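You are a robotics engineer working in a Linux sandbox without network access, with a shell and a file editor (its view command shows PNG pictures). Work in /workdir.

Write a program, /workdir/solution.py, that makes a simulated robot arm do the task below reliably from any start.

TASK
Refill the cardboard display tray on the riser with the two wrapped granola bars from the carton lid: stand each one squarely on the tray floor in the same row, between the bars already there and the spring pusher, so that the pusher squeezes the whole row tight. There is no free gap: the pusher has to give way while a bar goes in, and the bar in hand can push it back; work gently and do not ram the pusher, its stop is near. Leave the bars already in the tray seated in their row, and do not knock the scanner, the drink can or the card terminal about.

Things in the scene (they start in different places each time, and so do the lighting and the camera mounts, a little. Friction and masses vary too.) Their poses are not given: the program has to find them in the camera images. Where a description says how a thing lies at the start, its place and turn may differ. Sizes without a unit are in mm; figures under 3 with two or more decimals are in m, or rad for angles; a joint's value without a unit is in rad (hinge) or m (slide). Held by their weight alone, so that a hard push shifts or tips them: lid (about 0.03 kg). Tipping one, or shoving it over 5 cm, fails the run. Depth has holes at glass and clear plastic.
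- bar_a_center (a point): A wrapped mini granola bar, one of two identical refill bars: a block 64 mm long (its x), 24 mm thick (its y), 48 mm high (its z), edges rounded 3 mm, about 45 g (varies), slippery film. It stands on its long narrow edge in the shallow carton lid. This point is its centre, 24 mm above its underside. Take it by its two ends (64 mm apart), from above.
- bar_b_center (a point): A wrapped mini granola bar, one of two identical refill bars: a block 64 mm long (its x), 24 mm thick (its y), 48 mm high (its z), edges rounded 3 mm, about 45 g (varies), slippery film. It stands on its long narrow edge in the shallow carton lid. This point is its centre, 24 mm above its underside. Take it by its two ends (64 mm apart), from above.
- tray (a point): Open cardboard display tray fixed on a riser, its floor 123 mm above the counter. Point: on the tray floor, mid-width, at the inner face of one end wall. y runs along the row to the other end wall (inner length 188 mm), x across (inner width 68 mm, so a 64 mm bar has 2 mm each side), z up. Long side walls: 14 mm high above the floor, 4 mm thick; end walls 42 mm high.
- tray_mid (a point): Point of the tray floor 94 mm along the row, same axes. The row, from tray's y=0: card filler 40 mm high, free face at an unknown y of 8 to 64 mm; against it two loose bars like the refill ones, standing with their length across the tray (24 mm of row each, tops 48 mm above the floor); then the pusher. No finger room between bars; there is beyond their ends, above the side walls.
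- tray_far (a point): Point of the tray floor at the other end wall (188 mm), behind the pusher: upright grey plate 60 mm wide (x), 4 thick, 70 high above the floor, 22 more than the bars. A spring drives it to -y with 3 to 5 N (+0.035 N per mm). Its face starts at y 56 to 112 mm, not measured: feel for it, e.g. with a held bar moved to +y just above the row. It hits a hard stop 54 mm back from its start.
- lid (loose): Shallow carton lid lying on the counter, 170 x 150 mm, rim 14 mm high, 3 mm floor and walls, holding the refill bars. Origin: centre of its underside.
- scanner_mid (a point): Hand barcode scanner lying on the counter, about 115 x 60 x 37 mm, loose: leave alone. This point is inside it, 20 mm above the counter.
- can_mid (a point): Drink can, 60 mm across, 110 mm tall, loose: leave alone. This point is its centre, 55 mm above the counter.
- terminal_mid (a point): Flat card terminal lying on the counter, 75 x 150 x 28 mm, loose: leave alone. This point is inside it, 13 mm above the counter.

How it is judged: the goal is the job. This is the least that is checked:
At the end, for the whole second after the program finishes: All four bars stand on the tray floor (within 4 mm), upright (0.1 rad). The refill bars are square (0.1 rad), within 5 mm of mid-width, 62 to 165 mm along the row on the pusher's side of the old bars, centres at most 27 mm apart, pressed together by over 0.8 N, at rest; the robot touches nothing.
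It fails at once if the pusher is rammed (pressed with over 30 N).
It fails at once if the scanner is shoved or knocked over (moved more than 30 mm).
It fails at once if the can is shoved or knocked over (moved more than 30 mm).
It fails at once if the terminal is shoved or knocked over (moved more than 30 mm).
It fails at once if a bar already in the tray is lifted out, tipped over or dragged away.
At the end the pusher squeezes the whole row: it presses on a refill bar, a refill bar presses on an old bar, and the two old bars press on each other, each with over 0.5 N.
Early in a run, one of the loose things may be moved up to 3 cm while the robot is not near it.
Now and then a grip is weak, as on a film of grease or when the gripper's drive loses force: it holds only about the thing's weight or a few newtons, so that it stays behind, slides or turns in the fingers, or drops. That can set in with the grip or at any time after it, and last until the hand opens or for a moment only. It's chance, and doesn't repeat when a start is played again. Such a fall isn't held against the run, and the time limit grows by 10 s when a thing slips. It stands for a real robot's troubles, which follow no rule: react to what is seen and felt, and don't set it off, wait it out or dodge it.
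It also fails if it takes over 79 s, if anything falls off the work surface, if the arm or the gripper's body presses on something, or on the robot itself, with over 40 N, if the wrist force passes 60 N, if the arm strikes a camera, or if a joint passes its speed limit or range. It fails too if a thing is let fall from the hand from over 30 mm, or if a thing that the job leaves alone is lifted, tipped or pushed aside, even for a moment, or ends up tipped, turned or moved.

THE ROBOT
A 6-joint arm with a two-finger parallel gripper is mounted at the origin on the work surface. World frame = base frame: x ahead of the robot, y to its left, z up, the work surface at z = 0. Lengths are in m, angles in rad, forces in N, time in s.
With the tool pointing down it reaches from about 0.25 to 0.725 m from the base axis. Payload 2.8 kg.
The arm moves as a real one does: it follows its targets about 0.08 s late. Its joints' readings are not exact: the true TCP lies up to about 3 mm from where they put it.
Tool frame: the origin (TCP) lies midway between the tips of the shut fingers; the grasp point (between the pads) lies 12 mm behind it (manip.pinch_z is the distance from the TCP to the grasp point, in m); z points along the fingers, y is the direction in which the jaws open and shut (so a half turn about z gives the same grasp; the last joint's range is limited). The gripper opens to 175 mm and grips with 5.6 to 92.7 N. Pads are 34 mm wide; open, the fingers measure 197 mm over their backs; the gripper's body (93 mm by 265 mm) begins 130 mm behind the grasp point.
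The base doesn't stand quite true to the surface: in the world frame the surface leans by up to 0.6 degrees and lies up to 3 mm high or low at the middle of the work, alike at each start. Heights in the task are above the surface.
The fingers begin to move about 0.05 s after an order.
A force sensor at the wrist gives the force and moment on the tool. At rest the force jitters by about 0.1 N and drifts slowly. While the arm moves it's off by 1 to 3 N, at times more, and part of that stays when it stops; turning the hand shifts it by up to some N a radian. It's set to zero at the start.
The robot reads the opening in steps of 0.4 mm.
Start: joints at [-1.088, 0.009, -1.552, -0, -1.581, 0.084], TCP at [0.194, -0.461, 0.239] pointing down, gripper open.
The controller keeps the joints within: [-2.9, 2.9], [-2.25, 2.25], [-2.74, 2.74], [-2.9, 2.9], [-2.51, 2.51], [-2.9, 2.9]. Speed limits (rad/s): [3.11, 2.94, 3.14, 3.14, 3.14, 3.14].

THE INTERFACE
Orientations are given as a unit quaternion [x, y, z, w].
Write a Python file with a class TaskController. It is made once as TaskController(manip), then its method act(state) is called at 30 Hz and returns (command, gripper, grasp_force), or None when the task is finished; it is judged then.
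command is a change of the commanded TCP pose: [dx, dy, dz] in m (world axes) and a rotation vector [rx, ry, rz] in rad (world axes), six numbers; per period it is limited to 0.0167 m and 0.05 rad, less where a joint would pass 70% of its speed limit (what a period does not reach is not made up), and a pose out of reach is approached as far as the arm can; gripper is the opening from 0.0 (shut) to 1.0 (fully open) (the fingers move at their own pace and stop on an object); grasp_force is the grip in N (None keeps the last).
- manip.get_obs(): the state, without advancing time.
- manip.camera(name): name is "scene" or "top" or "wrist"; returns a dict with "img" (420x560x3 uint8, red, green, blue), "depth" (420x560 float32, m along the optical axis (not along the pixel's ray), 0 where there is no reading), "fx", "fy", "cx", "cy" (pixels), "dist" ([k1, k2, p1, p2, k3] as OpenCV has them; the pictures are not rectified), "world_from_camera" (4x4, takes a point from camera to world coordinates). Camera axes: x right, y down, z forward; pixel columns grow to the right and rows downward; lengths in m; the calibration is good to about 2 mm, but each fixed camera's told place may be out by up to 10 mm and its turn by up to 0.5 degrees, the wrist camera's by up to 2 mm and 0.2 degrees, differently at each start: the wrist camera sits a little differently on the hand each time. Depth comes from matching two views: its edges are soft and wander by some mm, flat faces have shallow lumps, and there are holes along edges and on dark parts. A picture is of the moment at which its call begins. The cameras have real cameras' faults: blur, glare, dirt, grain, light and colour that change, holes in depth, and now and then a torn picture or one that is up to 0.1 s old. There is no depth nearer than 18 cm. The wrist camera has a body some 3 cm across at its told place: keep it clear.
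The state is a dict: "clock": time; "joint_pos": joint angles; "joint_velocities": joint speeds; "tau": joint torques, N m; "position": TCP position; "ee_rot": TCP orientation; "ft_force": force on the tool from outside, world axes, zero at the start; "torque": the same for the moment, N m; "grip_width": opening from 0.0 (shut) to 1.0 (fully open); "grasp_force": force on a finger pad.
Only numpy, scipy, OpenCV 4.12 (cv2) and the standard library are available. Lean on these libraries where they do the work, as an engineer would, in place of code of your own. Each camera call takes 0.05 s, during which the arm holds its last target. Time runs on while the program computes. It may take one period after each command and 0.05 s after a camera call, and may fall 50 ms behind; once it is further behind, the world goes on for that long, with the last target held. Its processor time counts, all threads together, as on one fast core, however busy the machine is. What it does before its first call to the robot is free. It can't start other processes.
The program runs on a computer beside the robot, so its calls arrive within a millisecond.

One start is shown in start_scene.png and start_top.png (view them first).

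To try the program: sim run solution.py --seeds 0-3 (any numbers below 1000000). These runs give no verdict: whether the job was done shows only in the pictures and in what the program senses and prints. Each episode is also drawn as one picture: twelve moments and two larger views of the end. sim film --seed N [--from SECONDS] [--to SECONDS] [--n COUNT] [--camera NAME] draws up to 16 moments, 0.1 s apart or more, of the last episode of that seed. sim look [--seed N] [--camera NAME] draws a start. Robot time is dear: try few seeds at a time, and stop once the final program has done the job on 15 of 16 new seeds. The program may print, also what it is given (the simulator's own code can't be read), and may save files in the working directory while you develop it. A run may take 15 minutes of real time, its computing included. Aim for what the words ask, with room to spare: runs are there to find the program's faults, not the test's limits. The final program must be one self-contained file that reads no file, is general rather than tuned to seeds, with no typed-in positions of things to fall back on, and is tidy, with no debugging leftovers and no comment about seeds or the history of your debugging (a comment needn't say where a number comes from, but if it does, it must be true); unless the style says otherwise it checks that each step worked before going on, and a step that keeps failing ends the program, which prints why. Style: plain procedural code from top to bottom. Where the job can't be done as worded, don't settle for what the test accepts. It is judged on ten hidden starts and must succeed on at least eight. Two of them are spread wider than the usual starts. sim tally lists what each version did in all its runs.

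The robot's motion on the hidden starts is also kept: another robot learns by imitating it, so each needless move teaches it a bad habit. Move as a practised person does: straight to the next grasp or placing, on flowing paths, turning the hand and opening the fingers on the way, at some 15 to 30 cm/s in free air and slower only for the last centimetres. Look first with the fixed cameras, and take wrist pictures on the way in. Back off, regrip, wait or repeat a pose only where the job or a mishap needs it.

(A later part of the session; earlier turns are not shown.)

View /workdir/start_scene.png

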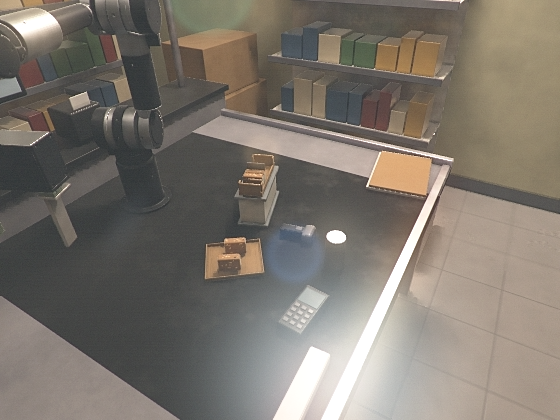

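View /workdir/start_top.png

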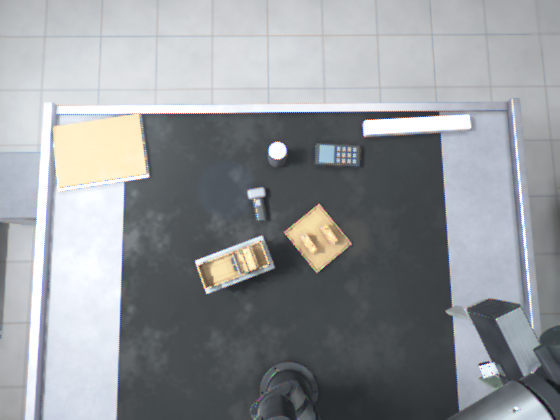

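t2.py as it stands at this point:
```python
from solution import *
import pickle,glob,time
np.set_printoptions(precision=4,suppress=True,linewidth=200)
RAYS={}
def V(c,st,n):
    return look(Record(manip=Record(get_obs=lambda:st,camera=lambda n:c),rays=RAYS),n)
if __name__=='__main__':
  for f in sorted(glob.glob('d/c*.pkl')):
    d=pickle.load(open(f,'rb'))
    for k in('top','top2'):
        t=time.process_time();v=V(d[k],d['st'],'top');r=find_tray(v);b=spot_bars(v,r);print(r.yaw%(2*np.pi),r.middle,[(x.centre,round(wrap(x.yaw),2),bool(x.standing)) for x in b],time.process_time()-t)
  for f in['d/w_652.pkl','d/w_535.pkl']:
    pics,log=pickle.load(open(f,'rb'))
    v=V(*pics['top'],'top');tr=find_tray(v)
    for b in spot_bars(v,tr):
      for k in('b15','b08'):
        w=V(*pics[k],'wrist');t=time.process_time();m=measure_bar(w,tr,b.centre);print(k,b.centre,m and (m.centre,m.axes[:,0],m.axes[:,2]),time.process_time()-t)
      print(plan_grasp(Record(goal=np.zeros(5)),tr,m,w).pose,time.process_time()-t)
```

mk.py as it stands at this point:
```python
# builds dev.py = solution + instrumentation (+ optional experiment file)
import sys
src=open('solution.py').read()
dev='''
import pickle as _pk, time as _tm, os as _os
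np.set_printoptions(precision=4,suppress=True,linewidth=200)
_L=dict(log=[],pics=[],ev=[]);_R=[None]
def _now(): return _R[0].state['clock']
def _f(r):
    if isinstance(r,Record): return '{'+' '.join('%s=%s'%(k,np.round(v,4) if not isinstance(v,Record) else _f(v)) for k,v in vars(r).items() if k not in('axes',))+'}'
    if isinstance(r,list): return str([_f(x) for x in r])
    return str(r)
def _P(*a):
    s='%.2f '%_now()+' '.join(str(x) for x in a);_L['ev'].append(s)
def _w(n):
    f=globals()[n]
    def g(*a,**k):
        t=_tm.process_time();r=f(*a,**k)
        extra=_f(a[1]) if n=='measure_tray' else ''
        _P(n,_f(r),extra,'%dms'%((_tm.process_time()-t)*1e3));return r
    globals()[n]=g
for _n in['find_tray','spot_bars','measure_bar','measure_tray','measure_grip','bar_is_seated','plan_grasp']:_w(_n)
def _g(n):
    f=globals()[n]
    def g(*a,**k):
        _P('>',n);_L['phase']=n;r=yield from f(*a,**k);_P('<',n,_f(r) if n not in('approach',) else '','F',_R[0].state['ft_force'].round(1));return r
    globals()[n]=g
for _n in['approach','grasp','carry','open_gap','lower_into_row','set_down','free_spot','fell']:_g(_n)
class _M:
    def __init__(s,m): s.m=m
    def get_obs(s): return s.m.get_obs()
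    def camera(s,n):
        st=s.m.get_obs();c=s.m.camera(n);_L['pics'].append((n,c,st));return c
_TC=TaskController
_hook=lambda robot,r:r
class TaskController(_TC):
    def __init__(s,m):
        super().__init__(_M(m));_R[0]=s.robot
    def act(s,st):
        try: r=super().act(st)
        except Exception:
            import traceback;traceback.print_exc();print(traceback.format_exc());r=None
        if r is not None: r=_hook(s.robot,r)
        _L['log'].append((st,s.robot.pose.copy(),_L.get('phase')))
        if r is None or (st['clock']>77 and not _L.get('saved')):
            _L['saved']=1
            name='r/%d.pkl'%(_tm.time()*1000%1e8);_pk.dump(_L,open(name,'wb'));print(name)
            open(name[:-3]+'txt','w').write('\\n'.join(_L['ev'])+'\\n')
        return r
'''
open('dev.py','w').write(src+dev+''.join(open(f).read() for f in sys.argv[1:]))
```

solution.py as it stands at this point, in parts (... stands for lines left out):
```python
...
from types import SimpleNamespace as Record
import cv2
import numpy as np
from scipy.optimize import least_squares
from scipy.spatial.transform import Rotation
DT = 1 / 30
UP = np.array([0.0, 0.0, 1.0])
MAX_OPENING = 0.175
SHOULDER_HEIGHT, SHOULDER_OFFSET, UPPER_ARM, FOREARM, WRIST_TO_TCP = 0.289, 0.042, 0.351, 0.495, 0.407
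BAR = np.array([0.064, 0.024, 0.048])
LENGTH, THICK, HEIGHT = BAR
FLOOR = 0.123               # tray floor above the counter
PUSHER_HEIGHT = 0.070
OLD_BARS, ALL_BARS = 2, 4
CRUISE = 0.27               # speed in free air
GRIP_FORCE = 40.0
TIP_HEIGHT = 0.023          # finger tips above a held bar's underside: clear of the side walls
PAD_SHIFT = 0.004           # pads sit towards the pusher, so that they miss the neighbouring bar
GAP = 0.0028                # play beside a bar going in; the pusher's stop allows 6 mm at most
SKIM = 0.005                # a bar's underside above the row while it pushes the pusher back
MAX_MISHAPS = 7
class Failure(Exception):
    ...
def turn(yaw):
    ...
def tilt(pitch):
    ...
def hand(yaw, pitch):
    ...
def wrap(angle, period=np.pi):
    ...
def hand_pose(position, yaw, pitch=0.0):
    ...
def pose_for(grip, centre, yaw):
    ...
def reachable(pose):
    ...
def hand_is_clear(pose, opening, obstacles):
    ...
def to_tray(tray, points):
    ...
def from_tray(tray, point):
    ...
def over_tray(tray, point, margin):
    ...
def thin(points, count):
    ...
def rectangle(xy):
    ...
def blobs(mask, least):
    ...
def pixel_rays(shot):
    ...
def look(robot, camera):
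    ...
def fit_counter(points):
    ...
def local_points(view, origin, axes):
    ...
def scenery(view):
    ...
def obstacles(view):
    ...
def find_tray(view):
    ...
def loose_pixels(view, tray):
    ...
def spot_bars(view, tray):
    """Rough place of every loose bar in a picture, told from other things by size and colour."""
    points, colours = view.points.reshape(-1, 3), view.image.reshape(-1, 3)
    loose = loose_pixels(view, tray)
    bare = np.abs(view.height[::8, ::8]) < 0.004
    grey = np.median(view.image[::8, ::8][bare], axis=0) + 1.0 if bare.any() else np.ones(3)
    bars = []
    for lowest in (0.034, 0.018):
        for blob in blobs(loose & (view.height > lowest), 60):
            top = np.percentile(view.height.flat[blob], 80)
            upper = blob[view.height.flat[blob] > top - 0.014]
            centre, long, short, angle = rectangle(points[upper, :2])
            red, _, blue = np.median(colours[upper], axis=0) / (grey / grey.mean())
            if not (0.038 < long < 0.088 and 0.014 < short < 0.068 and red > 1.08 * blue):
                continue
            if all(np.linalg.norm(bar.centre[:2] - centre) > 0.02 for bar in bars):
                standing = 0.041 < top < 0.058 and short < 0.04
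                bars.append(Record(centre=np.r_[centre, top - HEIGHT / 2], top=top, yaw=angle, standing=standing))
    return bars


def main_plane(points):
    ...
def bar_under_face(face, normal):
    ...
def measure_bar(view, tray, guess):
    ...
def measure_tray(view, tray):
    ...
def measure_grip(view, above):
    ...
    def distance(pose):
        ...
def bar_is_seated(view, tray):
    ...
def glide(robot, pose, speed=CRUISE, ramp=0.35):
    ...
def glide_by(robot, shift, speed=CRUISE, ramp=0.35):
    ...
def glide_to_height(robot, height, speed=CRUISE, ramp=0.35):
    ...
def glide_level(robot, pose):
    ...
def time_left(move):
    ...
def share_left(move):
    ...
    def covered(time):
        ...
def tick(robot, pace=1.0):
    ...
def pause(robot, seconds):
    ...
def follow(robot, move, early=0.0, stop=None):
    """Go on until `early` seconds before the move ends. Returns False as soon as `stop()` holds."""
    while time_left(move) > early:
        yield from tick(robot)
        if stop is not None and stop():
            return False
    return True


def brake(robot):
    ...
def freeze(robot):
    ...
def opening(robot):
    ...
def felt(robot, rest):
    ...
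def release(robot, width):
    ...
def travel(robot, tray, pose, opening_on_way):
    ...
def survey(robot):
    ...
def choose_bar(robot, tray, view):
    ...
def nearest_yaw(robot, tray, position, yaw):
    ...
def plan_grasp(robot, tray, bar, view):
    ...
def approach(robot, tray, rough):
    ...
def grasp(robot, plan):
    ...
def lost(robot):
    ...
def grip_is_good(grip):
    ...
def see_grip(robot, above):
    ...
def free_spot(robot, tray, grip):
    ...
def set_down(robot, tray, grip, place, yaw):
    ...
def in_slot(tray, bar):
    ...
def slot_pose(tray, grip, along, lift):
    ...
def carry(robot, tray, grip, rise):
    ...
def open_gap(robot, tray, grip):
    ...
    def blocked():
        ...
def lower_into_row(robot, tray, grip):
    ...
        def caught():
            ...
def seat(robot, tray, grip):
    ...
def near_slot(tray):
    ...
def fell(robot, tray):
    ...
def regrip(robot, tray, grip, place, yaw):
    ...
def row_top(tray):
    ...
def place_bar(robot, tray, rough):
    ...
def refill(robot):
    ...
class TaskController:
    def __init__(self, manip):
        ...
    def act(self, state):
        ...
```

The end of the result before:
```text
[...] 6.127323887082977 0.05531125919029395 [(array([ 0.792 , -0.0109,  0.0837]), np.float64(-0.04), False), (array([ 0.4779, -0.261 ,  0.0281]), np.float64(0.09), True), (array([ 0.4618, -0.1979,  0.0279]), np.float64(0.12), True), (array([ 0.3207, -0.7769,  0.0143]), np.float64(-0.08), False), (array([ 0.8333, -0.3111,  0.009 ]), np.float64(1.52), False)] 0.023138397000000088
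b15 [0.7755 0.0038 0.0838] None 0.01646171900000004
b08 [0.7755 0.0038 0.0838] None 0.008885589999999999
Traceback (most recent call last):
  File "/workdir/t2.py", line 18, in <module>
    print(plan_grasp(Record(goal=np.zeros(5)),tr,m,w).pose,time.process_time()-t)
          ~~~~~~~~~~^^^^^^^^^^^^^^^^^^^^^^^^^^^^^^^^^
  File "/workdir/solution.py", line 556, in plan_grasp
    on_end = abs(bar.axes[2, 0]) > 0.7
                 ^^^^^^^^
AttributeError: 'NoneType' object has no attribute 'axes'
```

```bash
cd /workdir; python3 - <<'E'
s=open('solution.py').read()
s=s.replace('''            upper = blob[view.height.flat[blob] > top - 0.014]
            centre, long, short, angle = rectangle(points[upper, :2])
            red, _, blue = np.median(colours[upper], axis=0) / (grey / grey.mean())
            if not (0.038 < long < 0.088 and 0.014 < short < 0.068 and red > 1.08 * blue):
                continue
''','''            upper = blob[view.height.flat[blob] > top - 0.022]
            centre, long, short, angle = rectangle(points[upper, :2])
            red, _, blue = np.median(colours[upper], axis=0) / grey
            sized = 0.038 < long < 0.088 and 0.014 < short < 0.07 and top > lowest + 0.003
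            placed = np.linalg.norm(centre) < 0.76 and (top < 0.075 or over_tray(tray, centre, 0.01))
            if not (sized and placed and red > 1.15 * blue):
                continue
''').replace("for lowest in (0.034, 0.018)","for lowest in (0.038, 0.018)")
open('solution.py','w').write(s)
E
sed 's/            if not (sized and placed/            if sized and placed: print("   ",lowest,centre,round(top,3),round(long,3),round(short,3),round(red\/blue,2),np.median(colours[upper], axis=0),grey)\n&/' solution.py > s2.py; sed 's/from solution/from s2/' t2.py > t3.py; python3 t3.py
```

```text
    0.038 [ 0.5764 -0.1218] 0.05 0.052 0.017 1.71 [236. 204. 155.] [66. 72. 74.]
    0.038 [ 0.557  -0.1773] 0.051 0.059 0.02 1.7 [237.  205.5 156. ] [66. 72. 74.]
    0.018 [ 0.5804 -0.1221] 0.049 0.062 0.022 1.71 [236. 205. 155.] [66. 72. 74.]
    0.018 [ 0.5582 -0.178 ] 0.05 0.063 0.024 1.66 [237. 206. 160.] [66. 72. 74.]
0.04903723544206229 0.05439957539881328 [(array([ 0.5764, -0.1218,  0.026 ]), np.float64(-0.29), True), (array([ 0.557 , -0.1773,  0.0269]), np.float64(-0.27), True)] 0.057679798000000115
    0.038 [ 0.5795 -0.121 ] 0.051 0.059 0.018 1.7 [236. 206. 156.] [66. 72. 74.]
    0.038 [ 0.5582 -0.178 ] 0.052 0.061 0.019 1.68 [238. 206. 159.] [66. 72. 74.]
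    0.018 [ 0.5802 -0.1192] 0.05 0.063 0.024 1.66 [236.  206.5 159. ] [66. 72. 74.]
    0.018 [ 0.5607 -0.1775] 0.051 0.069 0.026 1.66 [236. 205. 159.] [66. 72. 74.]
0.05546310356590878 0.05501598528436796 [(array([ 0.5795, -0.121 ,  0.0266]), np.float64(-0.37), True), (array([ 0.5582, -0.178 ,  0.0283]), np.float64(-0.32), True)] 0.021445899000000157
    0.038 [ 0.4902 -0.2799] 0.051 0.055 0.025 1.68 [224. 195. 152.] [79. 86. 90.]
    0.038 [ 0.4783 -0.211 ] 0.05 0.057 0.023 1.69 [228. 199. 154.] [79. 86. 90.]
    0.018 [ 0.4908 -0.2827] 0.05 0.062 0.033 1.67 [220. 192. 150.] [79. 86. 90.]
    0.018 [ 0.4792 -0.2124] 0.049 0.063 0.031 1.69 [225. 197. 152.] [79. 86. 90.]
5.932059087427213 0.023256985740097758 [(array([ 0.4902, -0.2799,  0.0265]), np.float64(0.12), True), (array([ 0.4783, -0.211 ,  0.0256]), np.float64(0.21), True)] 0.020255238999999925
    0.038 [ 0.49 -0.28] 0.051 0.061 0.024 1.68 [224. 194. 152.] [80. 86. 91.]
    0.038 [ 0.4782 -0.2106] 0.052 0.056 0.023 1.67 [228. 199. 155.] [80. 86. 91.]
    0.018 [ 0.491  -0.2823] 0.05 0.065 0.032 1.67 [220. 192. 150.] [80. 86. 91.]
    0.018 [ 0.4786 -0.2125] 0.05 0.063 0.03 1.68 [225.  197.  152.5] [80. 86. 91.]
5.946645421993692 0.02372180469888788 [(array([ 0.49  , -0.28  ,  0.0275]), np.float64(0.15), True), (array([ 0.4782, -0.2106,  0.0276]), np.float64(0.18), True)] 0.02191314600000016
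    0.038 [ 0.6167 -0.2668] 0.051 0.052 0.024 1.6 [239. 210. 153.] [74. 76. 76.]
    0.038 [ 0.5825 -0.2057] 0.053 0.044 0.03 1.63 [241. 213. 152.] [74. 76. 76.]
    0.018 [ 0.6191 -0.2683] 0.05 0.06 0.032 1.65 [234. 203. 146.] [74. 76. 76.]
    0.018 [ 0.586 -0.204] 0.051 0.057 0.034 1.65 [238. 206. 148.] [74. 76. 76.]
5.9942164575154235 0.036951872693437485 [(array([ 0.6167, -0.2668,  0.0275]), np.float64(0.79), True), (array([ 0.5825, -0.2057,  0.029 ]), np.float64(0.21), True)] 0.022589417000000056
    0.038 [ 0.6182 -0.2667] 0.052 0.059 0.023 1.63 [238.5 207.  150.5] [74. 75. 76.]
    0.038 [ 0.5814 -0.2025] 0.05 0.051 0.024 1.6 [242. 209. 155.] [74. 75. 76.]
    0.018 [ 0.6195 -0.2674] 0.05 0.066 0.031 1.64 [234.  203.  146.5] [74. 75. 76.]
    0.018 [ 0.585  -0.2048] 0.048 0.059 0.034 1.64 [238. 203. 149.] [74. 75. 76.]
6.010764144163138 0.03733455730387078 [(array([ 0.6182, -0.2667,  0.0281]), np.float64(0.75), True), (array([ 0.5814, -0.2025,  0.0257]), np.float64(0.45), True)] 0.022858218000000097
    0.038 [ 0.5309 -0.3268] 0.049 0.052 0.024 1.58 [249. 234. 189.] [ 99. 111. 119.]
    0.038 [ 0.5169 -0.265 ] 0.051 0.056 0.023 1.47 [255. 245. 209.] [ 99. 111. 119.]
    0.018 [ 0.5311 -0.332 ] 0.047 0.06 0.035 1.6 [246. 230. 185.] [ 99. 111. 119.]
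    0.018 [ 0.5175 -0.2669] 0.05 0.063 0.029 1.48 [255. 243. 207.] [ 99. 111. 119.]
0.2870795538126094 0.055286808023058964 [(array([ 0.5309, -0.3268,  0.0253]), np.float64(0.19), True), (array([ 0.5169, -0.265 ,  0.0273]), np.float64(0.44), True)] 0.022893795999999966
    0.038 [ 0.5305 -0.3288] 0.05 0.053 0.024 1.58 [249. 233. 189.] [100. 112. 120.]
    0.038 [ 0.518 -0.264] 0.051 0.056 0.024 1.46 [255. 245. 210.] [100. 112. 120.]
    0.018 [ 0.5328 -0.3306] 0.049 0.062 0.033 1.6 [245. 229. 184.] [100. 112. 120.]
    0.018 [ 0.5192 -0.2653] 0.049 0.061 0.029 1.49 [255. 243. 206.] [100. 112. 120.]
0.2821483151005233 0.05513728617834229 [(array([ 0.5305, -0.3288,  0.0264]), np.float64(0.17), True), (array([ 0.518 , -0.264 ,  0.0267]), np.float64(0.42), True)] 0.023495734999999796
    0.038 [ 0.4651 -0.2272] 0.049 0.054 0.023 1.37 [255.  246.5 195. ] [100. 106. 105.]
    0.038 [ 0.4505 -0.1557] 0.05 0.056 0.02 1.33 [255. 249. 202.] [100. 106. 105.]
    0.018 [ 0.4667 -0.2256] 0.048 0.064 0.026 1.43 [255.  244.  187.5] [100. 106. 105.]
    0.018 [ 0.4532 -0.158 ] 0.048 0.064 0.028 1.35 [255. 247. 198.] [100. 106. 105.]
5.984414905053768 0.05689446600404159 [(array([ 0.4651, -0.2272,  0.0252]), np.float64(0.08), True), (array([ 0.4505, -0.1557,  0.0256]), np.float64(0.23), True)] 0.023241241000000024
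    0.038 [ 0.4662 -0.2263] 0.051 0.051 0.018 1.34 [255. 249. 200.] [100. 106. 105.]
    0.038 [ 0.4502 -0.1593] 0.052 0.053 0.019 1.31 [255. 252. 205.] [100. 106. 105.]
    0.018 [ 0.4671 -0.2279] 0.049 0.058 0.026 1.38 [255. 247. 194.] [100. 106. 105.]
    0.018 [ 0.4535 -0.1599] 0.05 0.06 0.026 1.33 [255.  250.  201.5] [100. 106. 105.]
5.988512680378952 0.05606145845966416 [(array([ 0.4662, -0.2263,  0.0269]), np.float64(0.11), True), (array([ 0.4502, -0.1593,  0.0276]), np.float64(0.13), True)] 0.024599848999999896
    0.038 [ 0.4777 -0.261 ] 0.053 0.055 0.024 1.46 [255. 251. 226.] [102. 117. 132.]
    0.038 [ 0.4626 -0.1978] 0.054 0.054 0.023 1.44 [255. 254. 229.] [102. 117. 132.]
    0.018 [ 0.4787 -0.2602] 0.051 0.064 0.03 1.47 [255. 248. 224.] [102. 117. 132.]
    0.018 [ 0.4639 -0.1998] 0.052 0.061 0.031 1.44 [255.  253.5 229. ] [102. 117. 132.]
6.1242160323896195 0.056770378025226026 [(array([ 0.4777, -0.261 ,  0.0289]), np.float64(0.11), True), (array([ 0.4626, -0.1978,  0.0297]), np.float64(0.07), True)] 0.023083575000000023
    0.038 [ 0.476  -0.2614] 0.052 0.052 0.025 1.47 [255. 250. 226.] [102. 117. 133.]
    0.038 [ 0.4598 -0.1983] 0.052 0.054 0.023 1.45 [255. 254. 230.] [102. 117. 133.]
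    0.018 [ 0.4777 -0.2626] 0.05 0.061 0.033 1.49 [255. 248. 223.] [102. 117. 133.]
    0.018 [ 0.463  -0.1976] 0.051 0.061 0.027 1.45 [255. 254. 229.] [102. 117. 133.]
6.127323887082977 0.05531125919029395 [(array([ 0.476 , -0.2614,  0.0282]), np.float64(0.07), True), (array([ 0.4598, -0.1983,  0.0285]), np.float64(0.11), True)] 0.02407262900000018
    0.038 [ 0.4902 -0.2799] 0.051 0.055 0.025 1.68 [224. 195. 152.] [79. 86. 90.]
    0.038 [ 0.4783 -0.211 ] 0.05 0.057 0.023 1.69 [228. 199. 154.] [79. 86. 90.]
    0.018 [ 0.4908 -0.2827] 0.05 0.062 0.033 1.67 [220. 192. 150.] [79. 86. 90.]
    0.018 [ 0.4792 -0.2124] 0.049 0.063 0.031 1.69 [225. 197. 152.] [79. 86. 90.]
b15 [ 0.4902 -0.2799  0.0265] (array([ 0.4851, -0.2779,  0.0247]), array([0.9608, 0.277 , 0.014 ]), array([-0.0147,  0.0004,  0.9999])) 0.012850823000000178
b08 [ 0.4902 -0.2799  0.0265] (array([ 0.485 , -0.2785,  0.0248]), array([0.9668, 0.2555, 0.0046]), array([-0.0051,  0.0015,  1.    ])) 0.011359901000000061
[ 0.484  -0.2747  0.0238  0.2584  0.    ] 0.016233496999999986
b15 [ 0.4783 -0.211   0.0256] (array([ 0.4731, -0.2095,  0.0243]), array([0.9778, 0.2095, 0.0077]), array([-0.0084,  0.002 ,  1.    ])) 0.014933536000000025
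b08 [ 0.4783 -0.211   0.0256] (array([ 0.4736, -0.2107,  0.0247]), array([0.975 , 0.222 , 0.0058]), array([-0.0066,  0.0027,  1.    ])) 0.012875196999999838
[ 0.4727 -0.2068  0.0237  0.2238  0.    ] 0.01722501199999993
    0.038 [ 0.5309 -0.3268] 0.049 0.052 0.024 1.58 [249. 234. 189.] [ 99. 111. 119.]
    0.038 [ 0.5169 -0.265 ] 0.051 0.056 0.023 1.47 [255. 245. 209.] [ 99. 111. 119.]
    0.018 [ 0.5311 -0.332 ] 0.047 0.06 0.035 1.6 [246. 230. 185.] [ 99. 111. 119.]
    0.018 [ 0.5175 -0.2669] 0.05 0.063 0.029 1.48 [255. 243. 207.] [ 99. 111. 119.]
b15 [ 0.5309 -0.3268  0.0253] (array([ 0.5404, -0.3375,  0.025 ]), array([ 0.9939,  0.1101, -0.0112]), array([ 0.0114, -0.0009,  0.9999])) 0.01090079300000002
b08 [ 0.5309 -0.3268  0.0253] (array([ 0.5406, -0.3384,  0.0251]), array([0.9907, 0.1364, 0.0003]), array([-0.0003, -0.0002,  1.    ])) 0.011884685000000061
[ 0.54   -0.3344  0.0241  0.1368  0.    ] 0.01676286100000013
b15 [ 0.5169 -0.265   0.0273] (array([ 0.5285, -0.2759,  0.0249]), array([0.8936, 0.4489, 0.0014]), array([-0.0052,  0.0073,  1.    ])) 0.012398292000000088
b08 [ 0.5169 -0.265   0.0273] (array([ 0.5279, -0.2755,  0.0251]), array([ 0.8785,  0.4775, -0.0114]), array([ 0.0168, -0.0069,  0.9998])) 0.010857020999999856
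[ 0.526  -0.272   0.0241  0.4979  0.    ] 0.016080096999999904
```

```bash
cd /workdir; python3 - <<'E'
s=open('solution.py').read()
s=s.replace('''            if not (sized and placed and red > 1.15 * blue):
                continue
            if all(np.linalg.norm(bar.centre[:2] - centre) > 0.02 for bar in bars):
                standing = 0.041 < top < 0.058 and short < 0.04
''','''            standing = 0.045 < top < 0.059 and short < 0.04
            fresh = all(np.linalg.norm(bar.centre[:2] - centre) > 0.02 for bar in bars)
            if sized and placed and fresh and (standing or red > 1.12 * blue):
''')
open('solution.py','w').write(s)
E
cat > go.sh <<'E'
#!/bin/bash
# go.sh seeds verbose [exp]
python3 mk.py $3; sim run dev.py --seeds $1 > last.txt 2>&1
grep -v drawn last.txt
if [ "$2" = 1 ]; then for f in $(grep -o 'r/[0-9]*.pkl' last.txt); do echo == $f; cat ${f%pkl}txt; done; fi
grep drawn last.txt | tail -1
E
chmod +x go.sh; ./go.sh 0-1 1
```

```text
seed 0: ran (1.35 s)
  peaks (forces smoothed over 0.04 s; joint_speed as a share of its limit): {'wrist_N': 0.04, 'joint_speed': 0.0}
  printed:
    Traceback (most recent call last):
      File "/workdir/dev.py", line 941, in act
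        try: r=super().act(st)
               ~~~~~~~~~~~^^^^
      File "/workdir/dev.py", line 901, in act
        return next(self.job, None)
      File "/workdir/dev.py", line 875, in refill
        rough = rough or (yield from choose_bar(robot, tray, view))
                          ^^^^^^^^^^^^^^^^^^^^^^^^^^^^^^^^^^^^^^^^
      File "/workdir/dev.py", line 529, in choose_bar
        bars = spot_bars(view or look(robot, "wrist" if attempt in (1, 4) else "top"), tray)
      File "/workdir/dev.py", line 921, in g
        _P(n,_f(r),extra,'%dms'%((_tm.process_time()-t)*1e3));return r
             ~~^^^
      File "/workdir/dev.py", line 912, in _f
        if isinstance(r,list): return str([_f(x) for x in r])
                                           ~~^^^
      File "/workdir/dev.py", line 911, in _f
        if isinstance(r,Record): return '{'+' '.join('%s=%s'%(k,np.round(v,4) if not isinstance(v,Record) else _f(v)) for k,v in vars(r).items() if k not in('axes',))+'}'
                                            ~~~~~~~~^^^^^^^^^^^^^^^^^^^^^^^^^^^^^^^^^^^^^^^^^^^^^^^^^^^^^^^^^^^^^^^^^^^^^^^^^^^^^^^^^^^^^^^^^^^^^^^^^^^^^^^^^^^^^^^^^^
      File "/workdir/dev.py", line 911, in <genexpr>
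        if isinstance(r,Record): return '{'+' '.join('%s=%s'%(k,np.round(v,4) if not isinstance(v,Record) else _f(v)) for k,v in vars(r).items() if k not in('axes',))+'}'
                                                                ~~~~~~~~^^^^^
    numpy._core._exceptions._UFuncOutputCastingError: Cannot cast ufunc 'multiply' output from dtype('float64') to dtype('bool') with casting rule 'same_kind'
    Traceback (most recent call last):
      File "/workdir/dev.py", line 941, in act
        try: r=super().act(st)
               ~~~~~~~~~~~^^^^
      File "/workdir/dev.py", line 901, in act
        return next(self.job, None)
      File "/workdir/dev.py", line 875, in refill
        rough = rough or (yield from choose_bar(robot, tray, view))
                          ^^^^^^^^^^^^^^^^^^^^^^^^^^^^^^^^^^^^^^^^
      File "/workdir/dev.py", line 529, in choose_bar
        bars = spot_bars(view or look(robot, "wrist" if attempt in (1, 4) else "top"), tray)
      File "/workdir/dev.py", line 921, in g
        _P(n,_f(r),extra,'%dms'%((_tm.process_time()-t)*1e3));return r
             ~~^^^
      File "/workdir/dev.py", line 912, in _f
        if isinstance(r,list): return str([_f(x) for x in r])
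                                           ~~^^^
      File "/workdir/dev.py", line 911, in _f
        if isinstance(r,Record): return '{'+' '.join('%s=%s'%(k,np.round(v,4) if not isinstance(v,Record) else _f(v)) for k,v in vars(r).items() if k not in('axes',))+'}'
                                            ~~~~~~~~^^^^^^^^^^^^^^^^^^^^^^^^^^^^^^^^^^^^^^^^^^^^^^^^^^^^^^^^^^^^^^^^^^^^^^^^^^^^^^^^^^^^^^^^^^^^^^^^^^^^^^^^^^^^^^^^^^
      File "/workdir/dev.py", line 911, in <genexpr>
        if isinstance(r,Record): return '{'+' '.join('%s=%s'%(k,np.round(v,4) if not isinstance(v,Record) else _f(v)) for k,v in vars(r).items() if k not in('axes',))+'}'
                                                                ~~~~~~~~^^^^^
    numpy._core._exceptions._UFuncOutputCastingError: Cannot cast ufunc 'multiply' output from dtype('float64') to dtype('bool') with casting rule 'same_kind'
    
    r/21739587.pkl
seed 1: ran (1.35 s)
  peaks (forces smoothed over 0.04 s; joint_speed as a share of its limit): {'wrist_N': 0.04, 'joint_speed': 0.0}
  printed:
    Traceback (most recent call last):
      File "/workdir/dev.py", line 941, in act
        try: r=super().act(st)
               ~~~~~~~~~~~^^^^
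      File "/workdir/dev.py", line 901, in act
        return next(self.job, None)
      File "/workdir/dev.py", line 875, in refill
        rough = rough or (yield from choose_bar(robot, tray, view))
                          ^^^^^^^^^^^^^^^^^^^^^^^^^^^^^^^^^^^^^^^^
      File "/workdir/dev.py", line 529, in choose_bar
        bars = spot_bars(view or look(robot, "wrist" if attempt in (1, 4) else "top"), tray)
      File "/workdir/dev.py", line 921, in g
        _P(n,_f(r),extra,'%dms'%((_tm.process_time()-t)*1e3));return r
             ~~^^^
      File "/workdir/dev.py", line 912, in _f
        if isinstance(r,list): return str([_f(x) for x in r])
                                           ~~^^^
      File "/workdir/dev.py", line 911, in _f
        if isinstance(r,Record): return '{'+' '.join('%s=%s'%(k,np.round(v,4) if not isinstance(v,Record) else _f(v)) for k,v in vars(r).items() if k not in('axes',))+'}'
                                            ~~~~~~~~^^^^^^^^^^^^^^^^^^^^^^^^^^^^^^^^^^^^^^^^^^^^^^^^^^^^^^^^^^^^^^^^^^^^^^^^^^^^^^^^^^^^^^^^^^^^^^^^^^^^^^^^^^^^^^^^^^
      File "/workdir/dev.py", line 911, in <genexpr>
        if isinstance(r,Record): return '{'+' '.join('%s=%s'%(k,np.round(v,4) if not isinstance(v,Record) else _f(v)) for k,v in vars(r).items() if k not in('axes',))+'}'
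                                                                ~~~~~~~~^^^^^
    numpy._core._exceptions._UFuncOutputCastingError: Cannot cast ufunc 'multiply' output from dtype('float64') to dtype('bool') with casting rule 'same_kind'
    Traceback (most recent call last):
      File "/workdir/dev.py", line 941, in act
        try: r=super().act(st)
               ~~~~~~~~~~~^^^^
      File "/workdir/dev.py", line 901, in act
        return next(self.job, None)
      File "/workdir/dev.py", line 875, in refill
        rough = rough or (yield from choose_bar(robot, tray, view))
                          ^^^^^^^^^^^^^^^^^^^^^^^^^^^^^^^^^^^^^^^^
      File "/workdir/dev.py", line 529, in choose_bar
        bars = spot_bars(view or look(robot, "wrist" if attempt in (1, 4) else "top"), tray)
      File "/workdir/dev.py", line 921, in g
        _P(n,_f(r),extra,'%dms'%((_tm.process_time()-t)*1e3));return r
             ~~^^^
      File "/workdir/dev.py", line 912, in _f
        if isinstance(r,list): return str([_f(x) for x in r])
                                           ~~^^^
      File "/workdir/dev.py", line 911, in _f
        if isinstance(r,Record): return '{'+' '.join('%s=%s'%(k,np.round(v,4) if not isinstance(v,Record) else _f(v)) for k,v in vars(r).items() if k not in('axes',))+'}'
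                                            ~~~~~~~~^^^^^^^^^^^^^^^^^^^^^^^^^^^^^^^^^^^^^^^^^^^^^^^^^^^^^^^^^^^^^^^^^^^^^^^^^^^^^^^^^^^^^^^^^^^^^^^^^^^^^^^^^^^^^^^^^^
      File "/workdir/dev.py", line 911, in <genexpr>
        if isinstance(r,Record): return '{'+' '.join('%s=%s'%(k,np.round(v,4) if not isinstance(v,Record) else _f(v)) for k,v in vars(r).items() if k not in('axes',))+'}'
                                                                ~~~~~~~~^^^^^
    numpy._core._exceptions._UFuncOutputCastingError: Cannot cast ufunc 'multiply' output from dtype('float64') to dtype('bool') with casting rule 'same_kind'
    
    r/21739617.pkl
2 run
== r/21739587.pkl
0.00 find_tray {origin=[0.6409 0.0995 0.123 ] yaw=-0.3511 centre=[0.6489 0.1213] count=2 middle=0.0233}  12ms
== r/21739617.pkl
0.00 find_tray {origin=[0.5479 0.1973 0.123 ] yaw=0.2871 centre=[0.5323 0.2503] count=2 middle=0.0553}  9ms
```

```bash
cd /workdir; sed -i 's/np.round(v,4) if/np.round(np.asarray(v,float),4) if/; s/import traceback;traceback.print_exc();print(traceback.format_exc())/import traceback;print(traceback.format_exc()[-700:])/' mk.py; ./go.sh 0-1 1
```

```text
seed 0: stopped at 79.00 s: out of time (79.0 s)
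  peaks (forces smoothed over 0.04 s; joint_speed as a share of its limit): {'wrist_N': 3.65, 'joint_speed': 0.27}
  printed:
    r/21787100.pkl
seed 1: stopped at 79.00 s: out of time (79.0 s)
  peaks (forces smoothed over 0.04 s; joint_speed as a share of its limit): {'wrist_N': 3.57, 'joint_speed': 0.21}
  printed:
    r/21787249.pkl
2 run
== r/21787100.pkl
0.00 find_tray {origin=[0.6409 0.0995 0.123 ] yaw=-0.3511 centre=[0.6489 0.1213] count=2.0 middle=0.0233}  7ms
0.00 spot_bars ['{centre=[ 0.4902 -0.2799  0.0265] top=0.0505 yaw=0.123 standing=1.0}', '{centre=[ 0.4783 -0.211   0.0256] top=0.0496 yaw=0.2097 standing=1.0}']  16ms
0.00 > approach
1.92 measure_bar {centre=[ 0.486  -0.2789  0.0248] top=0.0491 bottom=0.0004}  24ms
2.00 plan_grasp {pose=[ 0.485  -0.2751  0.0238  0.2578  0.    ] grip={centre=[ 0.004 -0.    -0.001] pitch=0.0} width=0.064 opening=0.09 bar={centre=[ 0.486  -0.2789  0.0248] top=0.0491 bottom=0.0004}}  5ms
2.00 < approach  F [-0.3  0.2 -3. ]
2.00 > grasp
3.13 < grasp True F [ 0.2 -0.1 -0.2]
3.43 measure_grip {centre=[ 0.0027 -0.0006 -0.001 ] pitch=0.0}  8ms
3.43 > carry
== r/21787249.pkl
0.00 find_tray {origin=[0.5479 0.1973 0.123 ] yaw=0.2871 centre=[0.5323 0.2503] count=2.0 middle=0.0553}  12ms
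0.00 spot_bars ['{centre=[ 0.5309 -0.3268  0.0253] top=0.0493 yaw=0.1853 standing=1.0}', '{centre=[ 0.5169 -0.265   0.0273] top=0.0513 yaw=0.4388 standing=1.0}']  12ms
0.00 > approach
1.98 measure_bar {centre=[ 0.5418 -0.3393  0.0254] top=0.0496 bottom=0.0011}  20ms
2.07 plan_grasp {pose=[ 0.5413 -0.3353  0.0244  0.1236  0.    ] grip={centre=[ 0.004 -0.    -0.001] pitch=0.0} width=0.064 opening=0.09 bar={centre=[ 0.5418 -0.3393  0.0254] top=0.0496 bottom=0.0011}}  2ms
2.07 < approach  F [-1.1  0.6 -3.2]
2.07 > grasp
3.20 < grasp True F [-0.3  0.3  0.2]
3.50 measure_grip {centre=[ 0.0045 -0.0027 -0.001 ] pitch=0.0}  7ms
3.50 > carry
seed 1 drawn, picture: /workdir/pics/film_13_1.png
```

```bash
cd /workdir; python3 - <<'E'
s=open('solution.py').read()
s=s.replace('''    """Go on until `early` seconds before the move ends. Returns False as soon as `stop()` holds."""
    while time_left(move) > early:
        yield from tick(robot)
''','''    """Go on until `early` seconds before the move ends (after, if negative); False if `stop()` cuts in."""
    for _ in range(int(np.ceil((time_left(move) - early) / DT))):
        yield from tick(robot)
''')
open('solution.py','w').write(s)
s=open('mk.py').read()
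s=s.replace("        if r is not None: r=_hook","        if _L['ev'] and st['clock']-float(_L['ev'][-1].split()[0])>8: r=None;print('watchdog')\n        if r is not None: r=_hook")
open('mk.py','w').write(s)
E
./go.sh 0-1 1
```

```text
seed 0: ran (19.93 s)
  peaks (forces smoothed over 0.04 s; joint_speed as a share of its limit): {'wrist_N': 5.33, 'joint_speed': 0.28}
  printed:
    Both bars are seated in the row.
    r/21812784.pkl
seed 1: ran (31.1 s)
  peaks (forces smoothed over 0.04 s; joint_speed as a share of its limit): {'wrist_N': 35.39, 'joint_speed': 0.22}
  printed:
    8.5 s: the bar moved in the fingers
    13.3 s: the bar moved in the fingers
    Both bars are seated in the row.
    r/21823789.pkl
2 run
== r/21812784.pkl
0.00 find_tray {origin=[0.6409 0.0995 0.123 ] yaw=-0.3511 centre=[0.6489 0.1213] count=2.0 middle=0.0233}  11ms
0.00 spot_bars ['{centre=[ 0.4902 -0.2799  0.0265] top=0.0505 yaw=0.123 standing=1.0}', '{centre=[ 0.4783 -0.211   0.0256] top=0.0496 yaw=0.2097 standing=1.0}']  16ms
0.00 > approach
1.92 measure_bar {centre=[ 0.486  -0.2789  0.0248] top=0.0491 bottom=0.0004}  22ms
2.00 plan_grasp {pose=[ 0.485  -0.2751  0.0238  0.2578  0.    ] grip={centre=[ 0.004 -0.    -0.001] pitch=0.0} width=0.064 opening=0.09 bar={centre=[ 0.486  -0.2789  0.0248] top=0.0491 bottom=0.0004}}  6ms
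2.00 < approach  F [-0.3  0.2 -3. ]
2.00 > grasp
3.13 < grasp True F [ 0.2 -0.1 -0.2]
3.43 measure_grip {centre=[ 0.0027 -0.0006 -0.001 ] pitch=0.0}  8ms
3.43 > carry
5.75 < carry True F [ 1.  -0.4 -0.1]
5.75 measure_grip {centre=[ 0.0029 -0.0007 -0.0009] pitch=0.0}  8ms
5.75 measure_tray True {origin=[0.6344 0.0938 0.1186] yaw=-0.3418 centre=[0.6422 0.1157] count=2.0 middle=0.0233} 11ms
5.75 > open_gap
7.17 < open_gap True F [ 0.3 -4.6 -0.7]
7.17 measure_grip {centre=[ 0.0028 -0.0006 -0.0009] pitch=0.0}  7ms
7.17 measure_tray True {origin=[0.6342 0.0938 0.1187] yaw=-0.3397 centre=[0.6419 0.1157] count=2.0 middle=0.0233} 7ms
7.17 > lower_into_row
8.55 < lower_into_row None F [-0.4 -4.2 -0.3]
9.22 bar_is_seated True  4ms
9.22 spot_bars ['{centre=[ 0.4786 -0.2111  0.0262] top=0.0502 yaw=0.1919 standing=1.0}']  11ms
9.22 > approach
11.35 measure_bar {centre=[ 0.4741 -0.2099  0.0245] top=0.0489 bottom=0.0001}  16ms
11.43 plan_grasp {pose=[ 0.4732 -0.206   0.0235  0.2391  0.    ] grip={centre=[ 0.004  0.    -0.001] pitch=0.0} width=0.064 opening=0.09 bar={centre=[ 0.4741 -0.2099  0.0245] top=0.0489 bottom=0.0001}}  5ms
11.43 < approach  F [-0.3 -0.5 -4.6]
11.43 > grasp
12.57 < grasp True F [-0.   0.3 -0.4]
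12.87 measure_grip {centre=[ 0.0033 -0.0006 -0.0009] pitch=0.0}  7ms
12.87 > carry
15.02 < carry True F [ 0.5 -1.3 -0.5]
15.02 measure_grip {centre=[ 0.0034 -0.0005 -0.0008] pitch=0.0}  7ms
15.02 measure_tray True {origin=[0.6343 0.0941 0.1187] yaw=-0.3347 centre=[0.642  0.1161] count=3.0 middle=0.0233} 12ms
15.02 > open_gap
16.40 < open_gap True F [-0.2 -5.8 -0.5]
16.40 measure_grip {centre=[ 0.0035 -0.0007 -0.0008] pitch=0.0}  7ms
16.40 measure_tray True {origin=[0.6342 0.0934 0.1187] yaw=-0.3364 centre=[0.6418 0.1153] count=3.0 middle=0.0233} 7ms
16.40 > lower_into_row
17.78 < lower_into_row None F [-1.  -5.2 -0.1]
18.45 bar_is_seated True  4ms
== r/21823789.pkl
0.00 find_tray {origin=[0.5479 0.1973 0.123 ] yaw=0.2871 centre=[0.5323 0.2503] count=2.0 middle=0.0553}  7ms
0.00 spot_bars ['{centre=[ 0.5309 -0.3268  0.0253] top=0.0493 yaw=0.1853 standing=1.0}', '{centre=[ 0.5169 -0.265   0.0273] top=0.0513 yaw=0.4388 standing=1.0}']  11ms
0.00 > approach
1.98 measure_bar {centre=[ 0.5418 -0.3393  0.0254] top=0.0496 bottom=0.0011}  24ms
2.07 plan_grasp {pose=[ 0.5413 -0.3353  0.0244  0.1236  0.    ] grip={centre=[ 0.004 -0.    -0.001] pitch=0.0} width=0.064 opening=0.09 bar={centre=[ 0.5418 -0.3393  0.0254] top=0.0496 bottom=0.0011}}  2ms
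2.07 < approach  F [-1.1  0.6 -3.2]
2.07 > grasp
3.20 < grasp True F [-0.3  0.3  0.2]
3.50 measure_grip {centre=[ 0.0045 -0.0027 -0.001 ] pitch=0.0}  7ms
3.50 > carry
6.28 < carry True F [-0.1 -0.4 -1.1]
6.28 measure_grip {centre=[ 0.0046 -0.0024 -0.0009] pitch=0.0}  8ms
6.28 measure_tray True {origin=[0.5632 0.1839 0.1182] yaw=0.3025 centre=[0.5467 0.2367] count=2.0 middle=0.0553} 11ms
6.28 > open_gap
6.73 < open_gap False F [-4.   0.9 42.7]
6.73 measure_grip {centre=[ 0.0042 -0.0027 -0.0018] pitch=0.0}  7ms
6.73 measure_tray True {origin=[0.5632 0.1845 0.1182] yaw=0.3108 centre=[0.5463 0.2372] count=2.0 middle=0.0553} 4ms
7.48 > set_down
8.48 < set_down {centre=[0.5559 0.2074 0.1902] top=0.2142 yaw=0.3108} F [-1.4  3.8 -1.9]
8.48 > approach
9.45 measure_bar {centre=[0.5609 0.194  0.1906] top=0.2148 bottom=0.1664}  11ms
9.53 plan_grasp {pose=[0.5597 0.1978 0.1896 0.2988 0.    ] grip={centre=[ 0.004  0.    -0.001] pitch=0.0} width=0.064 opening=0.09 bar={centre=[0.5609 0.194  0.1906] top=0.2148 bottom=0.1664}}  3ms
9.53 < approach  F [-1.1  0.1 -3.6]
9.53 > grasp
10.67 < grasp True F [-2.8  1.5  3.5]
10.67 measure_grip {centre=[-0.0009 -0.0026 -0.0046] pitch=0.0}  7ms
10.67 > carry
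11.12 < carry True F [0.1 0.9 2. ]
11.12 measure_grip {centre=[-0.0017 -0.0026 -0.0055] pitch=-0.0312}  7ms
11.12 measure_tray False {origin=[0.5632 0.1845 0.1182] yaw=0.3108 centre=[0.5463 0.2372] count=2.0 middle=0.0553} 11ms
11.57 measure_grip {centre=[-0.0016 -0.0025 -0.0056] pitch=0.0}  8ms
11.57 measure_tray True {origin=[0.5632 0.1844 0.1182] yaw=0.3134 centre=[0.5462 0.237 ] count=2.0 middle=0.0553} 8ms
11.57 > set_down
13.32 < set_down {centre=[0.5558 0.2073 0.1902] top=0.2142 yaw=0.3134} F [ 0.9  1.2 -2.4]
13.32 > approach
14.28 measure_bar {centre=[0.5554 0.2094 0.1904] top=0.215 bottom=0.1659}  16ms
14.37 plan_grasp {pose=[0.5543 0.2133 0.1894 0.2757 0.    ] grip={centre=[ 0.004  0.    -0.001] pitch=0.0} width=0.064 opening=0.09 bar={centre=[0.5554 0.2094 0.1904] top=0.215 bottom=0.1659}}  5ms
14.37 < approach  F [-1.1 -0.2 -2. ]
14.37 > grasp
15.50 < grasp True F [ 0.   0.  -0.7]
15.80 measure_grip {centre=[ 0.0048 -0.0026 -0.0002] pitch=0.0}  7ms
15.80 > carry
16.15 < carry True F [-0.6  0.7 -0.2]
16.15 measure_grip {centre=[ 0.0047 -0.0025 -0.0002] pitch=0.0}  7ms
16.15 measure_tray True {origin=[0.5632 0.1842 0.1183] yaw=0.3148 centre=[0.5461 0.2367] count=2.0 middle=0.0553} 4ms
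16.15 > open_gap
17.53 < open_gap True F [ 0.7 -4.1 -0.6]
17.53 measure_grip {centre=[ 0.0047 -0.0025 -0.0003] pitch=0.0}  7ms
17.53 measure_tray True {origin=[0.5634 0.184  0.1182] yaw=0.3177 centre=[0.5461 0.2366] count=2.0 middle=0.0553} 3ms
17.53 > lower_into_row
18.92 < lower_into_row None F [-0.3 -3.   7.2]
19.58 bar_is_seated True  0ms
19.58 spot_bars ['{centre=[ 0.5178 -0.2649  0.0244] top=0.0484 yaw=0.4316 standing=1.0}']  7ms
19.58 > approach
22.08 measure_bar {centre=[ 0.5281 -0.2753  0.0249] top=0.0491 bottom=0.0006}  11ms
22.17 plan_grasp {pose=[ 0.5262 -0.2718  0.0239  0.4716  0.    ] grip={centre=[ 0.004 -0.    -0.001] pitch=0.0} width=0.064 opening=0.09 bar={centre=[ 0.5281 -0.2753  0.0249] top=0.0491 bottom=0.0006}}  5ms
22.17 < approach  F [-0.2  1.4 -2.9]
22.17 > grasp
23.30 < grasp True F [0.2 0.8 0.6]
23.60 measure_grip {centre=[ 0.0055 -0.0027 -0.0016] pitch=0.0}  7ms
23.60 > carry
26.18 < carry True F [-0.1 -0.3 -1.1]
26.18 measure_grip {centre=[ 0.0054 -0.0026 -0.0016] pitch=0.0}  3ms
26.18 measure_tray True {origin=[0.5632 0.1843 0.1182] yaw=0.3149 centre=[0.5461 0.2369] count=3.0 middle=0.0553} 8ms
26.18 > open_gap
27.57 < open_gap True F [ 1.  -5.2 -1.2]
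27.57 measure_grip {centre=[ 0.0054 -0.0024 -0.0016] pitch=0.0}  4ms
27.57 measure_tray True {origin=[0.5633 0.184  0.1181] yaw=0.3143 centre=[0.5462 0.2366] count=3.0 middle=0.0553} 8ms
27.57 > lower_into_row
28.95 < lower_into_row None F [ 1.7 -4.2  0. ]
29.62 bar_is_seated True  0ms
seed 1 drawn, picture: /workdir/pics/film_15_1.png
```

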